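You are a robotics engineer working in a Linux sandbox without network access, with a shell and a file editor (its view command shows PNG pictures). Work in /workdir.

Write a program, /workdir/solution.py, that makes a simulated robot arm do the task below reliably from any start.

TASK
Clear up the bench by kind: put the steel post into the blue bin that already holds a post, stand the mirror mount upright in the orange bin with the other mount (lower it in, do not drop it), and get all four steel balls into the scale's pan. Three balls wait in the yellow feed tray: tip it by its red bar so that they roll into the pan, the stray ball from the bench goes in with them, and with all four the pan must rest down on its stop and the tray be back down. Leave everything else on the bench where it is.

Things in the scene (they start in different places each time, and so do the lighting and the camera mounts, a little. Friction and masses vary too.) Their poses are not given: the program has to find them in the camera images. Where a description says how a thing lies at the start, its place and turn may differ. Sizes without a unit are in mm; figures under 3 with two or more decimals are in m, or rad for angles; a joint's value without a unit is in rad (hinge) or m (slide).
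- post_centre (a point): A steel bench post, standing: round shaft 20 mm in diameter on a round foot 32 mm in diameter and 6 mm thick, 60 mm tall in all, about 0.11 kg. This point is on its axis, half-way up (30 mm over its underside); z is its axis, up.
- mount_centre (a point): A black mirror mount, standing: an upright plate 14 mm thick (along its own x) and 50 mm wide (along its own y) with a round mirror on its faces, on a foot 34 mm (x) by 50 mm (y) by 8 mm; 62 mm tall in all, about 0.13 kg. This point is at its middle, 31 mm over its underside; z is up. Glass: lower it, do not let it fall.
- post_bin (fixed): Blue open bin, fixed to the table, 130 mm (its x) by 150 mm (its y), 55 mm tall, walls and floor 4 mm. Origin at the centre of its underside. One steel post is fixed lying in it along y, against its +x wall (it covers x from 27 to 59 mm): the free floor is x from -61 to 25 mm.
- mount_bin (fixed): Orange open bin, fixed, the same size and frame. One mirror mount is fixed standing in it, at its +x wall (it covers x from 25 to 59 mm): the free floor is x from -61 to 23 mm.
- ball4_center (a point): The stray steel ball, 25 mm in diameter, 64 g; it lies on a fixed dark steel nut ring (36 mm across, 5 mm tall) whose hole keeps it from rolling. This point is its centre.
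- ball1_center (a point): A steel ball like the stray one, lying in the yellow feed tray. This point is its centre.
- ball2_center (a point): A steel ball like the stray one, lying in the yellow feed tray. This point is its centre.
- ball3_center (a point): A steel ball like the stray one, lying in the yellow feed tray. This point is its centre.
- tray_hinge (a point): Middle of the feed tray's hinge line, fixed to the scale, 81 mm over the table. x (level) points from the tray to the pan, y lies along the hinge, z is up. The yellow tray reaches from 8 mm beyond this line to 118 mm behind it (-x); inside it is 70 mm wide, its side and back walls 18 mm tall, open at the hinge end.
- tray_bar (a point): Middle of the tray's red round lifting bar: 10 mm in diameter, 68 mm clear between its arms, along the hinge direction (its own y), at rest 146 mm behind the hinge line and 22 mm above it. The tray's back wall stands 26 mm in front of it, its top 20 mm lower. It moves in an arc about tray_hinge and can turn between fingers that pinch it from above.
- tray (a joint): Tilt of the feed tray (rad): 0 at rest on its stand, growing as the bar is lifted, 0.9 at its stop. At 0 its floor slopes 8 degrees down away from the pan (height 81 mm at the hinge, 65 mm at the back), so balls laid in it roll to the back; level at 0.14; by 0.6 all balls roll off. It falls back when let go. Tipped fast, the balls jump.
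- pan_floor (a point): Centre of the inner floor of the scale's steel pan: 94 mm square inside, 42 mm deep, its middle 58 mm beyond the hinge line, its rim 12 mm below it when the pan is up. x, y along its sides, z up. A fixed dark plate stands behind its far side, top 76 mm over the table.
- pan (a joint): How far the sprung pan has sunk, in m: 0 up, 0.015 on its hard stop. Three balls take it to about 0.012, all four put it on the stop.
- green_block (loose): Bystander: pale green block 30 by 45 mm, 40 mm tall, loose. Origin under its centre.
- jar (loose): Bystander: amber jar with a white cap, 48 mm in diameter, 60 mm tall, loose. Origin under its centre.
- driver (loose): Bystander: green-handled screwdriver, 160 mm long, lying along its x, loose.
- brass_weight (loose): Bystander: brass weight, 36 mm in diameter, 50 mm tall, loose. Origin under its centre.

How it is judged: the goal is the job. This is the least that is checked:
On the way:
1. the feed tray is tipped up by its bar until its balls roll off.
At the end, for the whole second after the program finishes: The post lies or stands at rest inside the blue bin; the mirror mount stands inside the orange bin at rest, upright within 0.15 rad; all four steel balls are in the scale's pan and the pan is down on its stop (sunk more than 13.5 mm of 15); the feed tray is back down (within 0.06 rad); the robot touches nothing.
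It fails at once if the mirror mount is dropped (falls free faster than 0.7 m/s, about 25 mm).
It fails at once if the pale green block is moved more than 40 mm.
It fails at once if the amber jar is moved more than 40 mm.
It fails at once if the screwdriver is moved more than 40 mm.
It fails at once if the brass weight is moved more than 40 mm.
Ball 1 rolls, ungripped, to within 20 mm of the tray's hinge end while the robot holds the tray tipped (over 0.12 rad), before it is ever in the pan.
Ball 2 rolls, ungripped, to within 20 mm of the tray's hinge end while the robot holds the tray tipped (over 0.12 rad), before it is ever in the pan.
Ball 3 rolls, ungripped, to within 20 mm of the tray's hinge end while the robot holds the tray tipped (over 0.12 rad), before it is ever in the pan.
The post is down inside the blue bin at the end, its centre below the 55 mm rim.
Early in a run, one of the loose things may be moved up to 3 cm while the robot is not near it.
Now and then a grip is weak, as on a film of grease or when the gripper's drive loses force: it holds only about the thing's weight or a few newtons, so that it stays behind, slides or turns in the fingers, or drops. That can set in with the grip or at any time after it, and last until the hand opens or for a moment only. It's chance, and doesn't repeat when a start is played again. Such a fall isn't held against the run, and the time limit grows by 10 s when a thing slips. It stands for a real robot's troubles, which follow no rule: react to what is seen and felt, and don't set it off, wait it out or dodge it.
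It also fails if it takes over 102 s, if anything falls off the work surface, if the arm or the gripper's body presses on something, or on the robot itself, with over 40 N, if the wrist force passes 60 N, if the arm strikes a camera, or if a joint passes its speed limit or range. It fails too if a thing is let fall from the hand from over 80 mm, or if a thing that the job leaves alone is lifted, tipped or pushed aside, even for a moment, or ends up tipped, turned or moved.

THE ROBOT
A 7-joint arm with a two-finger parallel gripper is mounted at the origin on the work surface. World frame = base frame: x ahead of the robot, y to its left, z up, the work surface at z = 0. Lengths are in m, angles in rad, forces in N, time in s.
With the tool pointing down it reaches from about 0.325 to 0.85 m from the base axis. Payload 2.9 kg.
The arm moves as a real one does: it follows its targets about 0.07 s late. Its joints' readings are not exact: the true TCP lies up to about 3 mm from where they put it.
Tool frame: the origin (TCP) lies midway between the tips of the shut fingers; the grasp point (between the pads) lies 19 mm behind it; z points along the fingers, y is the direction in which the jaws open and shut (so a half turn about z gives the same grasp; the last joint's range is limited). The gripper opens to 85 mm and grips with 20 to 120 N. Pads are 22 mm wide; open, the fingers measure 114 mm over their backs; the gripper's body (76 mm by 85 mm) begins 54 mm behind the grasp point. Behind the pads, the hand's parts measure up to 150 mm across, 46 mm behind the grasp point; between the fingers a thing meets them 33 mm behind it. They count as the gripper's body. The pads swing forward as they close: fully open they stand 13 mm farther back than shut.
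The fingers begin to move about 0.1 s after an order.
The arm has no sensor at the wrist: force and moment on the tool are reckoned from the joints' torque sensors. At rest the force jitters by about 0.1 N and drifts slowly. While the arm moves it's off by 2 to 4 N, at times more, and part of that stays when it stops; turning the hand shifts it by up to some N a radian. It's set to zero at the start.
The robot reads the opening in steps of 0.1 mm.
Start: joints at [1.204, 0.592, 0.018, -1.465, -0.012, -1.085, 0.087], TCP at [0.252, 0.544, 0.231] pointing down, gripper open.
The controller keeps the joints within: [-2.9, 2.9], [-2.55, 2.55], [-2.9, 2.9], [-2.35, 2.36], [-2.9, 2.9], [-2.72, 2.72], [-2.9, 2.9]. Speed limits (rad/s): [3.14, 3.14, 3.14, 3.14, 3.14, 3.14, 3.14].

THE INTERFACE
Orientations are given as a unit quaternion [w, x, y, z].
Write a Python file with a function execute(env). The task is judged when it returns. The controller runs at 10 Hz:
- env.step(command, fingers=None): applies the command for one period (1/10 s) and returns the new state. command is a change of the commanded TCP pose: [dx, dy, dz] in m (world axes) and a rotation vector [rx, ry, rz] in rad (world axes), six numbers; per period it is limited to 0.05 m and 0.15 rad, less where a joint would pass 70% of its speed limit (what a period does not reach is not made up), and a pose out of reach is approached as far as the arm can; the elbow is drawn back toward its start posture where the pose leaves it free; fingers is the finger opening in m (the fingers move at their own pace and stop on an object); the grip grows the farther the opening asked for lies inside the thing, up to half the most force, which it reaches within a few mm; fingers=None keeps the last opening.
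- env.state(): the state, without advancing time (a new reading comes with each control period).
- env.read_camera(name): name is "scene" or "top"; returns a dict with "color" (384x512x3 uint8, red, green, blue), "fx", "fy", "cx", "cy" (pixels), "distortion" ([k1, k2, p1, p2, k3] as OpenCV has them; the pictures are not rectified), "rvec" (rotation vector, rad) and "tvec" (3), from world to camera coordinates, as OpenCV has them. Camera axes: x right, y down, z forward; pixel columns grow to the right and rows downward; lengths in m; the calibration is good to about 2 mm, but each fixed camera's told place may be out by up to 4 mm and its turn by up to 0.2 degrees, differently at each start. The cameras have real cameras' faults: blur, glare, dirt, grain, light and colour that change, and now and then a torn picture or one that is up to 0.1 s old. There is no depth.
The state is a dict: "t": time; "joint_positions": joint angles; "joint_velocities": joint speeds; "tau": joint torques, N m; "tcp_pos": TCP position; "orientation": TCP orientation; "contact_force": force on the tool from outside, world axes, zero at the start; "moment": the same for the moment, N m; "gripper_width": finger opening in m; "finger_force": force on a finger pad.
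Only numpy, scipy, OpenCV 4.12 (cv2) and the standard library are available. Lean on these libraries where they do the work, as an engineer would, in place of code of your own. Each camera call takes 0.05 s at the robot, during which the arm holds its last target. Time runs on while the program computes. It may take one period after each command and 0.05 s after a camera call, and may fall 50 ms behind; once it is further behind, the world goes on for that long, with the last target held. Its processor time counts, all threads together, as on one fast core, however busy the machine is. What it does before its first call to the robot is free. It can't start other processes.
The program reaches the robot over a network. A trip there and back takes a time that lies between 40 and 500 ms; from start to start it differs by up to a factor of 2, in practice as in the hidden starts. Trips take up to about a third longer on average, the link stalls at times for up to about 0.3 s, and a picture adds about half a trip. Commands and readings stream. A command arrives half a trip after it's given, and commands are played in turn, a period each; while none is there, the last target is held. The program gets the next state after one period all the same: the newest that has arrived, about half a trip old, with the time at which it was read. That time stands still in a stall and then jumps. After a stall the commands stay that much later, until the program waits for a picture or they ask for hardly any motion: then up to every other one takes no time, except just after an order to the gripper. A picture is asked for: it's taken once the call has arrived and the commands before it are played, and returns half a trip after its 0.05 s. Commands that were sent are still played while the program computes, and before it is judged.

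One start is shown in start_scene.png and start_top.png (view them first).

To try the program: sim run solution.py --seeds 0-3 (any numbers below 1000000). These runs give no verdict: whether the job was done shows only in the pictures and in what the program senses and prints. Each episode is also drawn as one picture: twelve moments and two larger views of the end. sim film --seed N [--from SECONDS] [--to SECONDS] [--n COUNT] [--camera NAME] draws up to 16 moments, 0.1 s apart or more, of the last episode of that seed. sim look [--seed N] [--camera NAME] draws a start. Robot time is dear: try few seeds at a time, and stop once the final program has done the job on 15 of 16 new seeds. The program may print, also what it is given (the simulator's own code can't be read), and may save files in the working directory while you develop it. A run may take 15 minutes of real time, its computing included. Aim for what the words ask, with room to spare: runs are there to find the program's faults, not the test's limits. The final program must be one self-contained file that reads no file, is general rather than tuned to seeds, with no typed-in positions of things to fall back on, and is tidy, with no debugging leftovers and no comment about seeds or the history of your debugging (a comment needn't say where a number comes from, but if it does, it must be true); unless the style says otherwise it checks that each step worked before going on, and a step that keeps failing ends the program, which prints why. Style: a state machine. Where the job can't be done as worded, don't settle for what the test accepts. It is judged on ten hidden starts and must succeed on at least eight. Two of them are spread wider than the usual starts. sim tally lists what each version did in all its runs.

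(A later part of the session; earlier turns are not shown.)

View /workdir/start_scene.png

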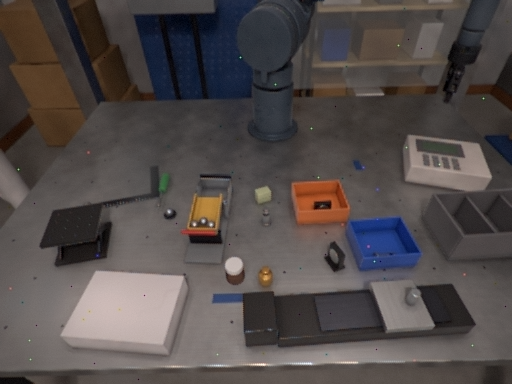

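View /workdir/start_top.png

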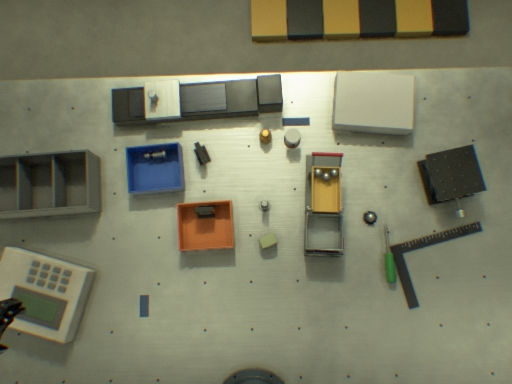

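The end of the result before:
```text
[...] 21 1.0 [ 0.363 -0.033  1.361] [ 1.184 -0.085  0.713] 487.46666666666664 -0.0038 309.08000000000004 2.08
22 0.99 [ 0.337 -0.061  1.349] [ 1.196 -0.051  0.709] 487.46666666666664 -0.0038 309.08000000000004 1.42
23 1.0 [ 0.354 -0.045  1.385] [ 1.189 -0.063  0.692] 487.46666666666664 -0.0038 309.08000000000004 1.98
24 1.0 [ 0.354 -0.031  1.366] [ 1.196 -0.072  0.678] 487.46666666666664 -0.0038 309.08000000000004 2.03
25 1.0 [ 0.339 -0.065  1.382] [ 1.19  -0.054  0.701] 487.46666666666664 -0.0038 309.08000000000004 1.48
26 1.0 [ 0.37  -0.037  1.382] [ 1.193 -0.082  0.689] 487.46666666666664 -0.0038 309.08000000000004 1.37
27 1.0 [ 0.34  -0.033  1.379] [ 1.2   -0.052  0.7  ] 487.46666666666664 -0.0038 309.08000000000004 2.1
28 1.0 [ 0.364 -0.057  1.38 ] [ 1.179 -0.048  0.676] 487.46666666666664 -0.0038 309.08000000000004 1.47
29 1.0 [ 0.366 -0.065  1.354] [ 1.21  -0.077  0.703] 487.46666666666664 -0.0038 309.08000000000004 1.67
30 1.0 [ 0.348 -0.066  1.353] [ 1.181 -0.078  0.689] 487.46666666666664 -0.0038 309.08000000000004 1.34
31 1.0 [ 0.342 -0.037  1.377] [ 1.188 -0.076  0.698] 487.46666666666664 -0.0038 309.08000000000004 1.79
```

```bash
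cd /workdir; cat > dev.py <<'E'
import pickle,cv2,numpy as np
def load(s): return pickle.load(open(f'/workdir/data/s{s}.pkl','rb'))
def proj(d,P):
    K=np.array([[d['fx'],0,d['cx']],[0,d['fy'],d['cy']],[0,0,1]])
    return cv2.projectPoints(np.asarray(P,float).reshape(-1,3),d['rvec'],d['tvec'],K,d['distortion'])[0].reshape(-1,2)
def ortho(d,img,z,x0,x1,y0,y1,res):
    X,Y=np.meshgrid(np.arange(x1,x0,-res),np.arange(y1,y0,-res),indexing='ij')
    uv=proj(d,np.stack([X,Y,X*0+z],-1)).reshape(*X.shape,2).astype(np.float32)
    return cv2.remap(img,uv[...,0],uv[...,1],cv2.INTER_CUBIC)
def mont(ims,n):
    ims=list(ims)
    while len(ims)%n: ims.append(ims[0]*0)
    return np.vstack([np.hstack(ims[i:i+n]) for i in range(0,len(ims),n)])
def save(p,im): cv2.imwrite(p,np.clip(im,0,255).astype(np.uint8)[...,::-1] if im.ndim==3 else np.clip(im,0,255).astype(np.uint8))
E
python3 -c "
from dev import *
for k in range(2):
  ims=[]
  for s in range(16*k,16*k+16):
    o=load(s); im=np.mean([d['color'] for d in o[0::2]],0).astype(np.float32)
    r=ortho(o[0],im,0,0.15,0.8,-0.45,0.45,0.0018); r=r*130/np.median(r.reshape(-1,3),0)
    r=np.clip(r,0,255).astype(np.uint8).copy()
    cv2.putText(r,str(s),(5,20),0,.7,(255,0,0),2); ims.append(r)
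  save(f'/tmp/o{k}.png',mont(ims,4))
ims=[]
for s in (11,20,14,22):
  o=load(s); ims+= [d['color'] for d in o[0::2]]
save('/tmp/t.png',mont(ims,3))
"
```

View /tmp/o0.png

View /tmp/o1.png

View /tmp/t.png

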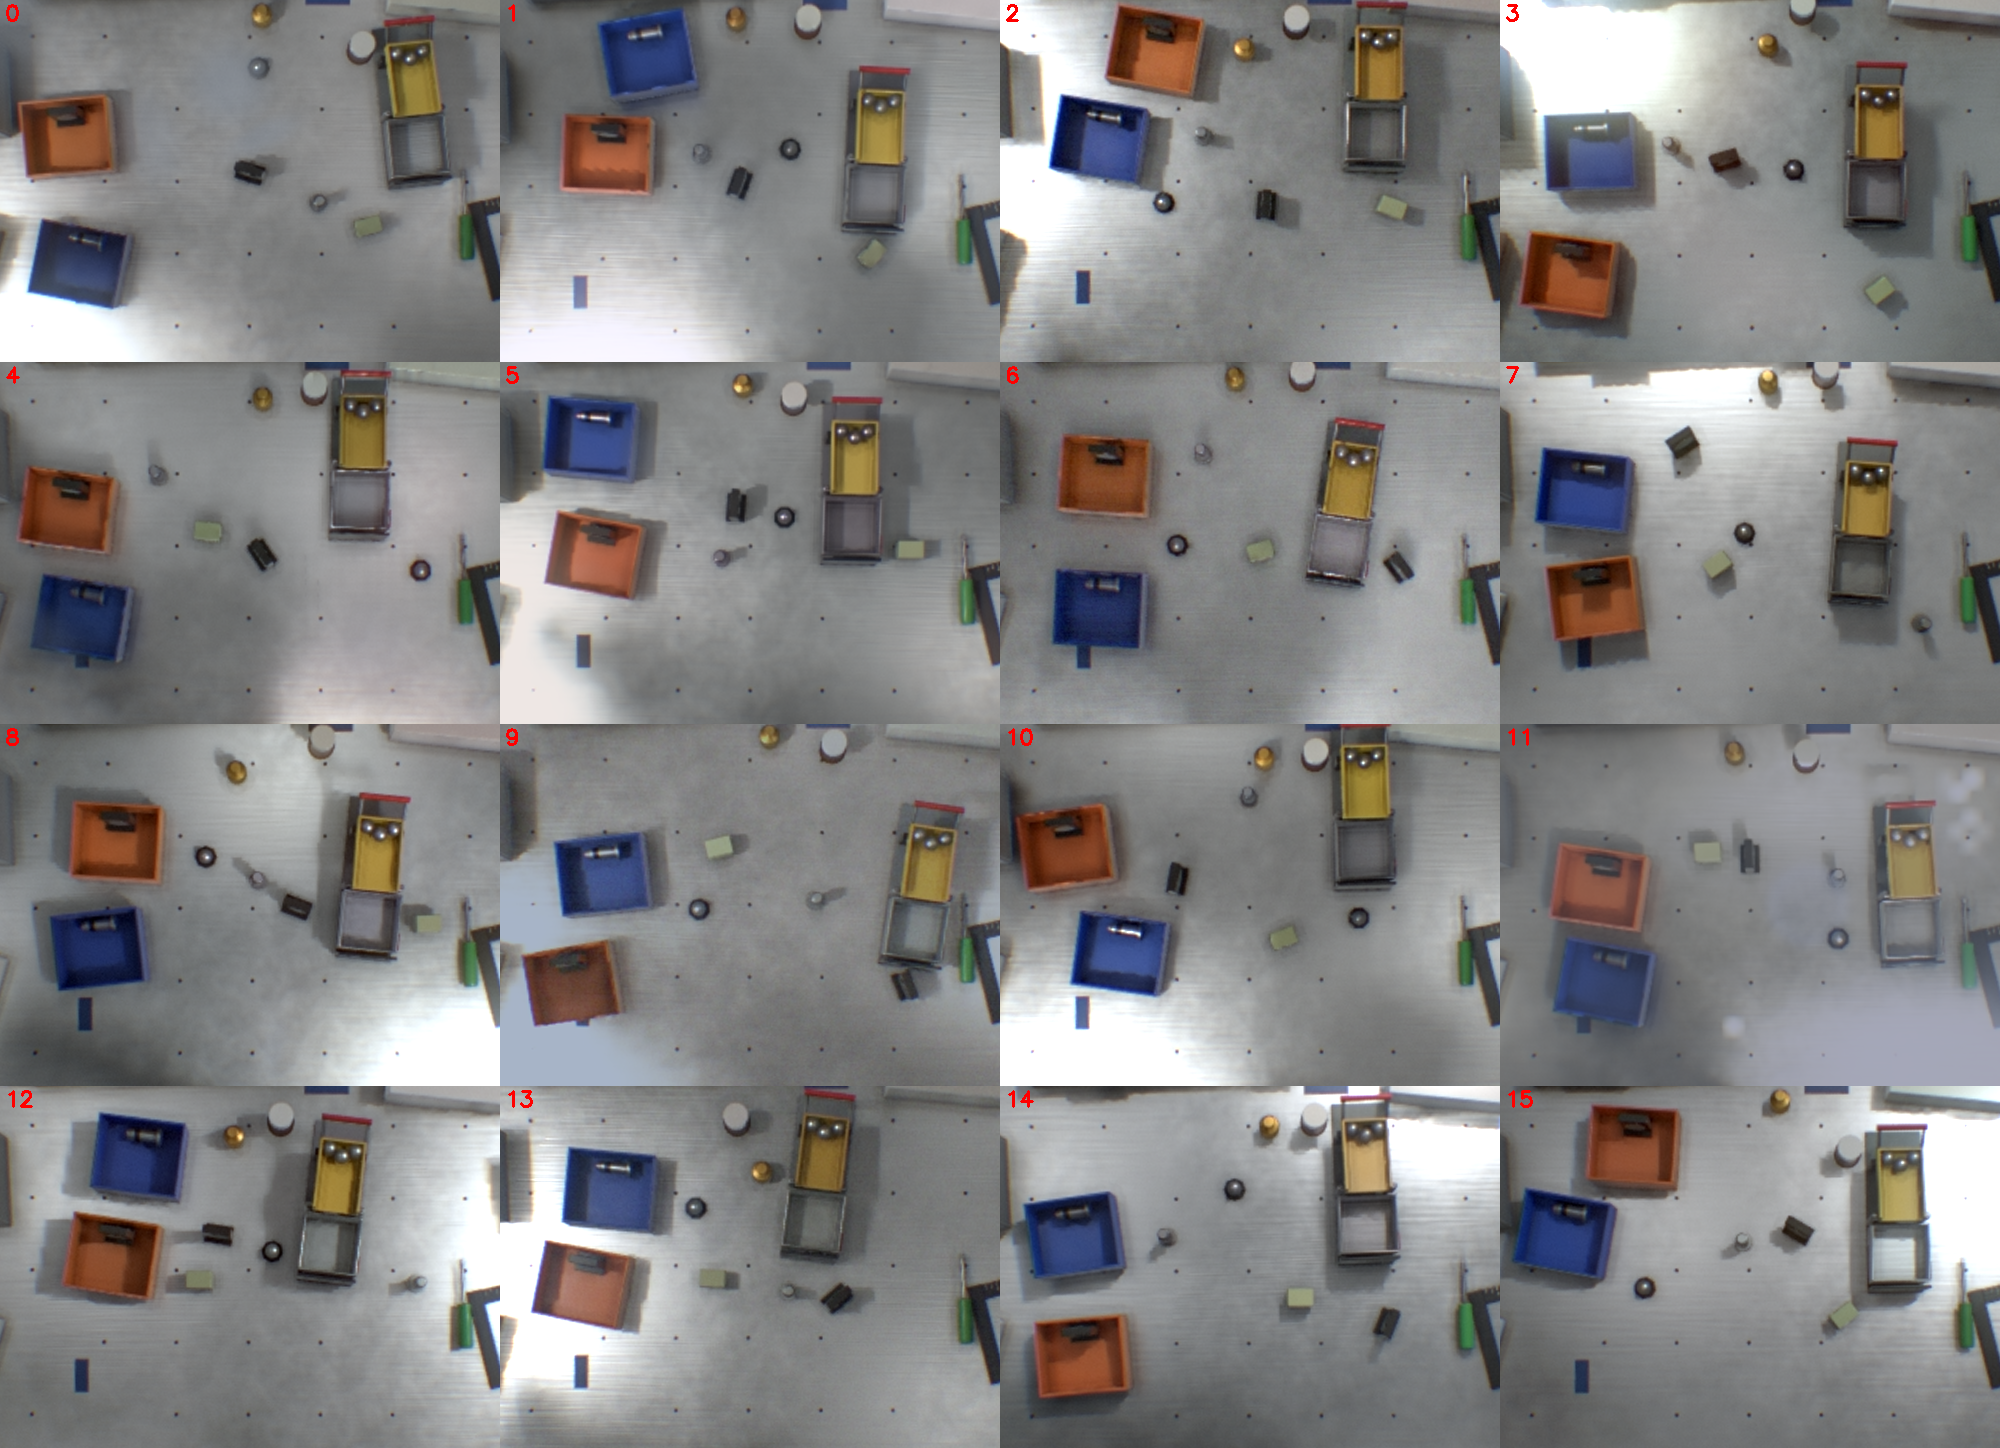

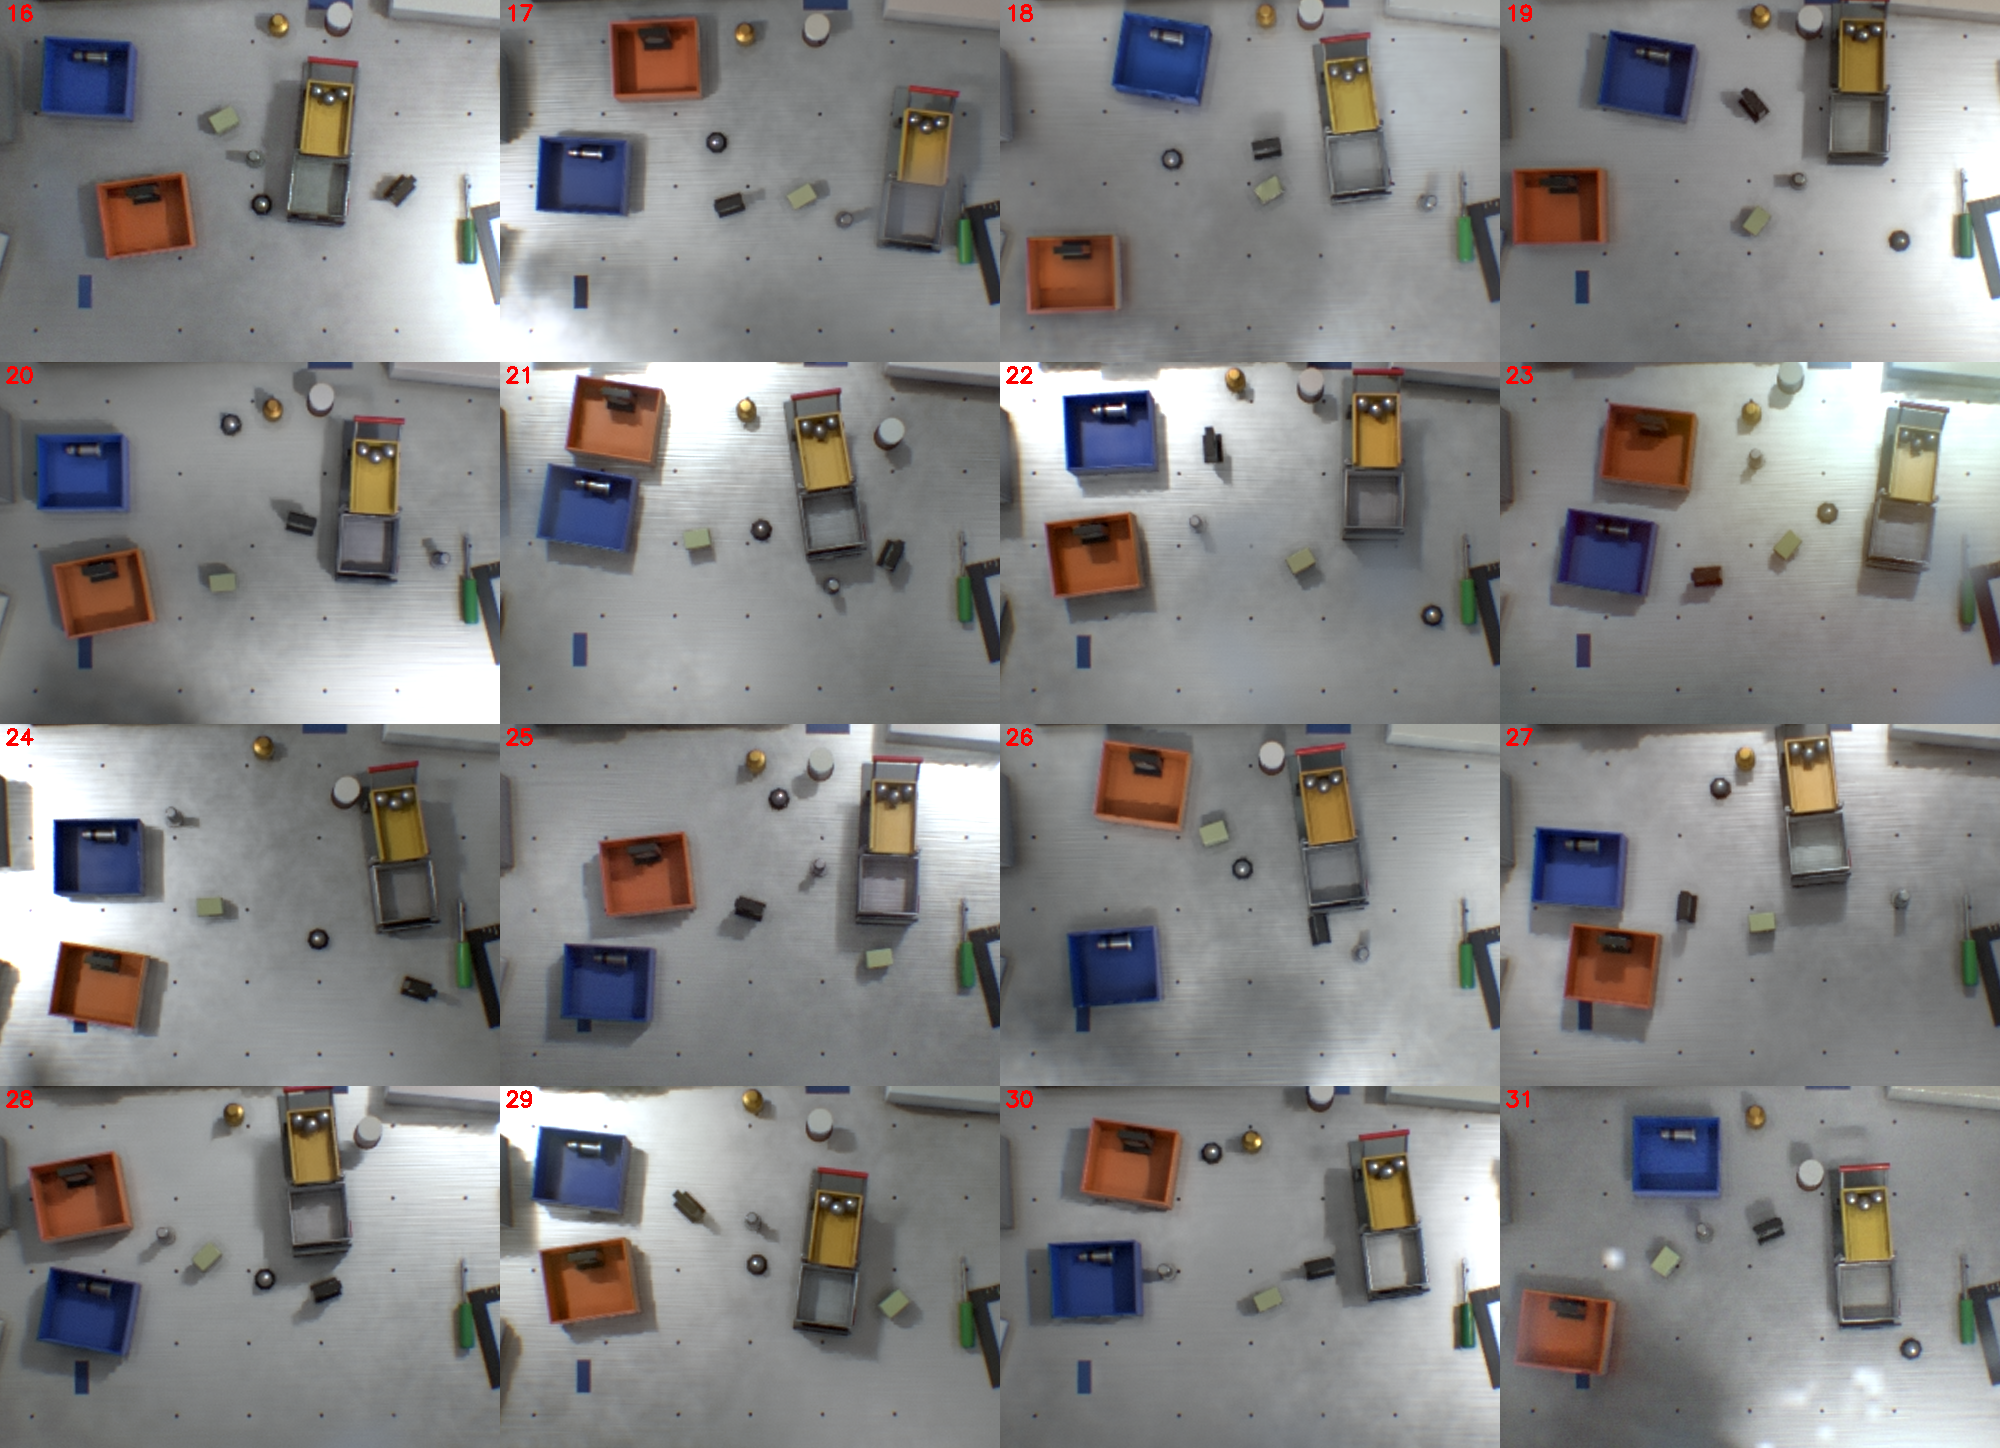

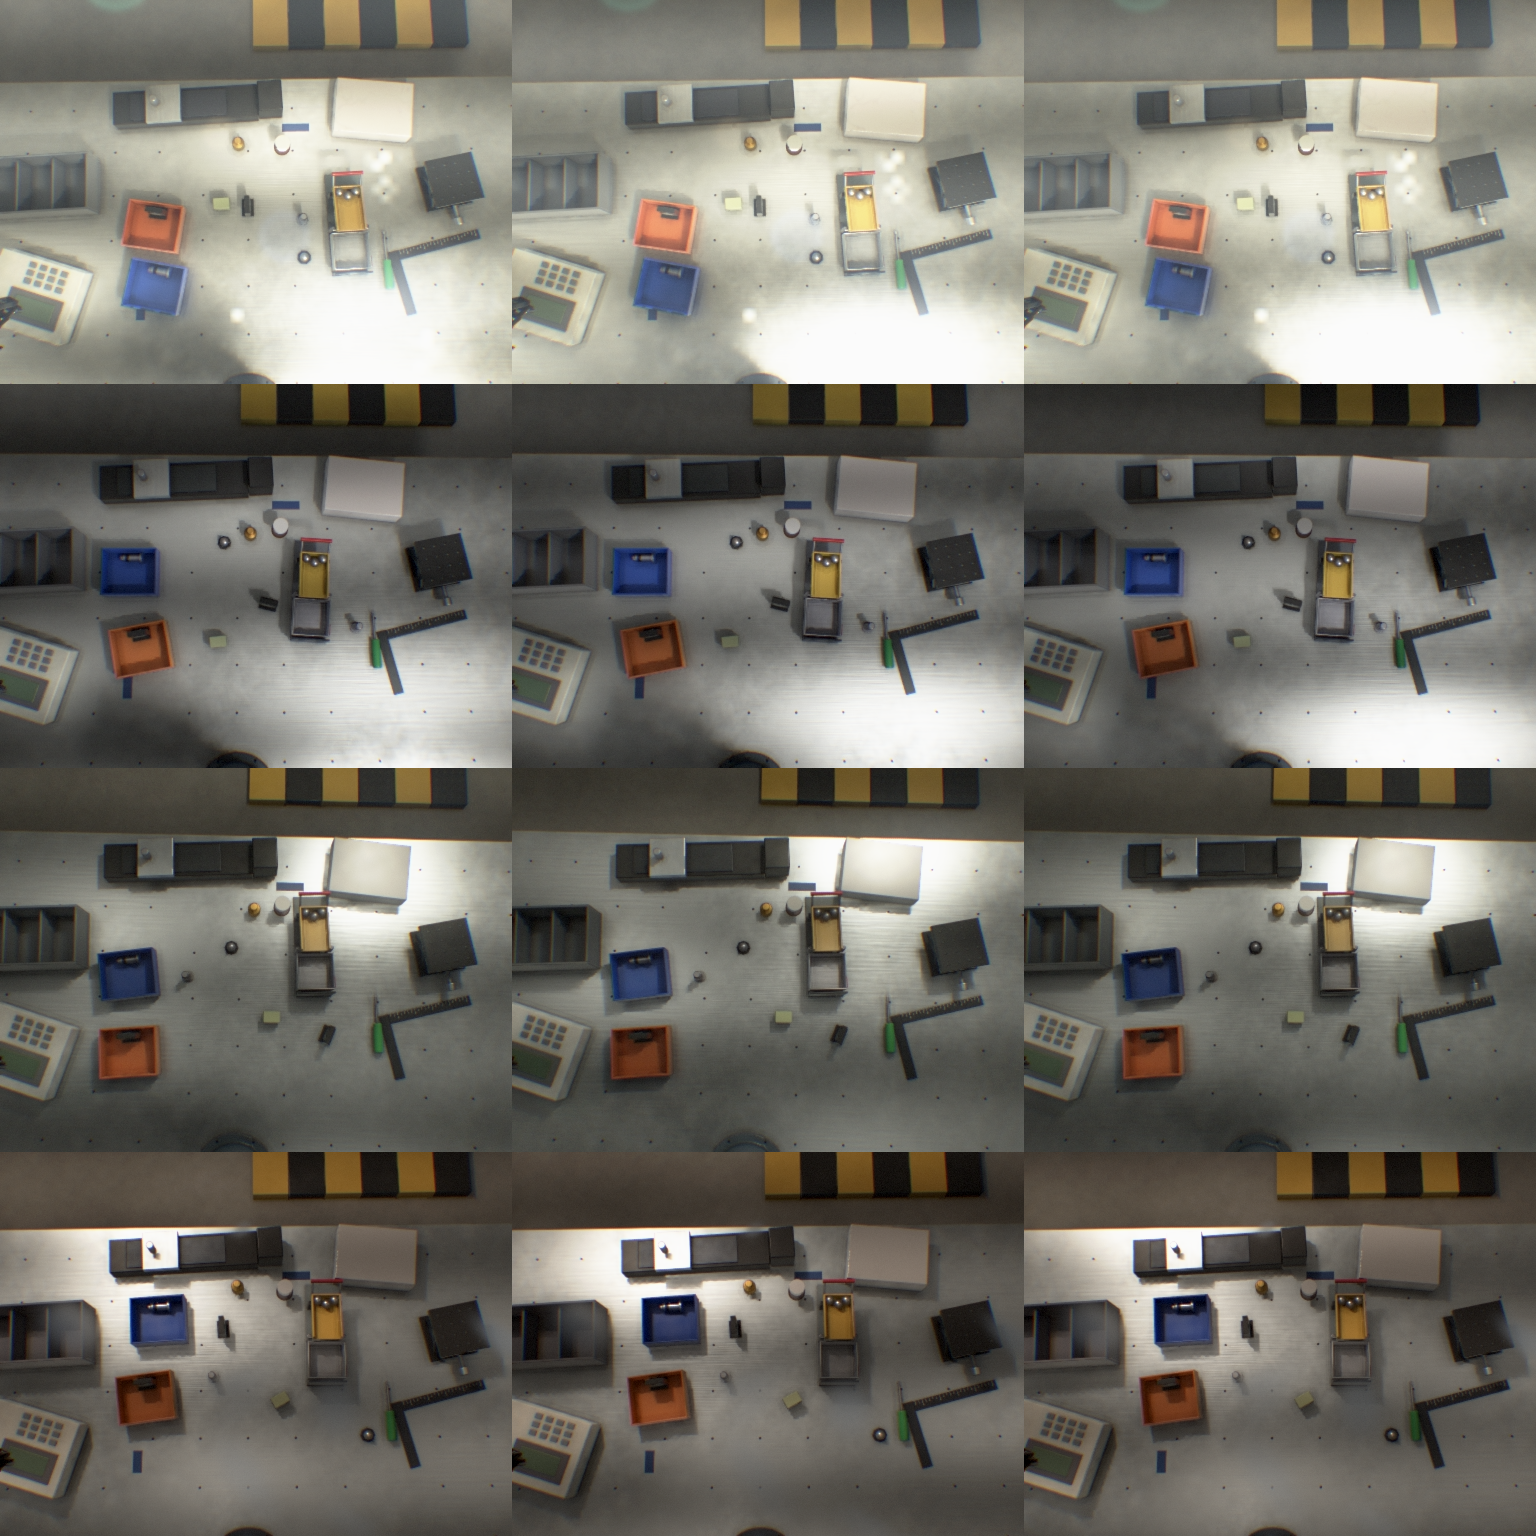

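```bash
cd /workdir; cat > lab.py <<'E'
# rough hand labels (montage pixels), for development only
post=[(319,202),(701,153),(1204,135),(1671,145),(157,473),(722,557),(1203,453),(1921,623),(257,879),(816,899),(1249,796),(1837,877),(418,1283),(789,1292),(1166,1238),(1743,1242),
(254,156),(844,219),(1429,202),(1798,180),(441,558),(832,586),(1196,523),(1755,458),(174,816),(819,868),(1361,953),(1901,899),(164,1235),(753,1220),(1165,1272),(1704,1232)]
mount=[(250,172),(740,183),(1267,205),(1725,160),(262,554),(736,505),(1399,567),(1683,442),(296,907),(905,985),(1178,878),(1749,856),(218,1234),(836,1298),(1387,1323),(1798,1230),
(400,189),(730,205),(1267,148),(1753,104),(301,523),(891,554),(1213,446),(1707,576),(418,989),(750,908),(1321,930),(1687,907),(326,1290),(689,1205),(1319,1269),(1768,1230)]
ball=[(259,67),(790,149),(1164,202),(1794,169),(420,570),(785,517),(1177,545),(1744,533),(205,856),(699,909),(1358,917),(1838,938),(272,1251),(696,1208),(1235,1189),(1645,1287),
(261,204),(717,142),(1172,159),(1899,240),(231,424),(761,529),(1432,615),(1827,512),(318,938),(779,798),(1242,868),(1720,788),(265,1279),(757,1264),(1212,1153),(1911,1349)]
import numpy as np
def w(p,z):
    x=0.8-(p[1]%362)*.0018; y=0.45-(p[0]%500)*.0018
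    k=1-z/1.37
    return np.array([.35+(x-.35)*k,-.05+(y+.05)*k,z])
POST=[w(p,.03) for p in post];MOUNT=[w(p,.03) for p in mount];BALL=[w(p,.012) for p in ball]
E
python3 -c "
from dev import *; from lab import *
for nm,L in (('post',POST),('mount',MOUNT),('ball',BALL)):
  ims=[]
  for s in range(32):
    o=load(s)
    for c in (0,1):
      im=np.mean([d['color'] for d in o[c::2]],0).astype(np.float32)
      u=proj(o[c],L[s])[0]
      r=cv2.getRectSubPix(im,(34,34),tuple(u)); r=r*140/np.median(r.reshape(-1,3),0)
      ims.append(cv2.resize(r,None,fx=6,fy=6,interpolation=cv2.INTER_CUBIC))
  save(f'/tmp/{nm}.png',mont(ims,8))
  print(np.min(L,0),np.max(L,0))
"
```

View /tmp/post.png

View /tmp/mount.png

View /tmp/ball.png

```text
[ 0.33063358 -0.33736642  0.03      ] [0.66338394 0.16263942 0.03      ]
[ 0.32359124 -0.29687299  0.03      ] [0.64929927 0.12566715 0.03      ]
[ 0.32680496 -0.32516847  0.012     ] [0.68543591 0.18690657 0.012     ]
```

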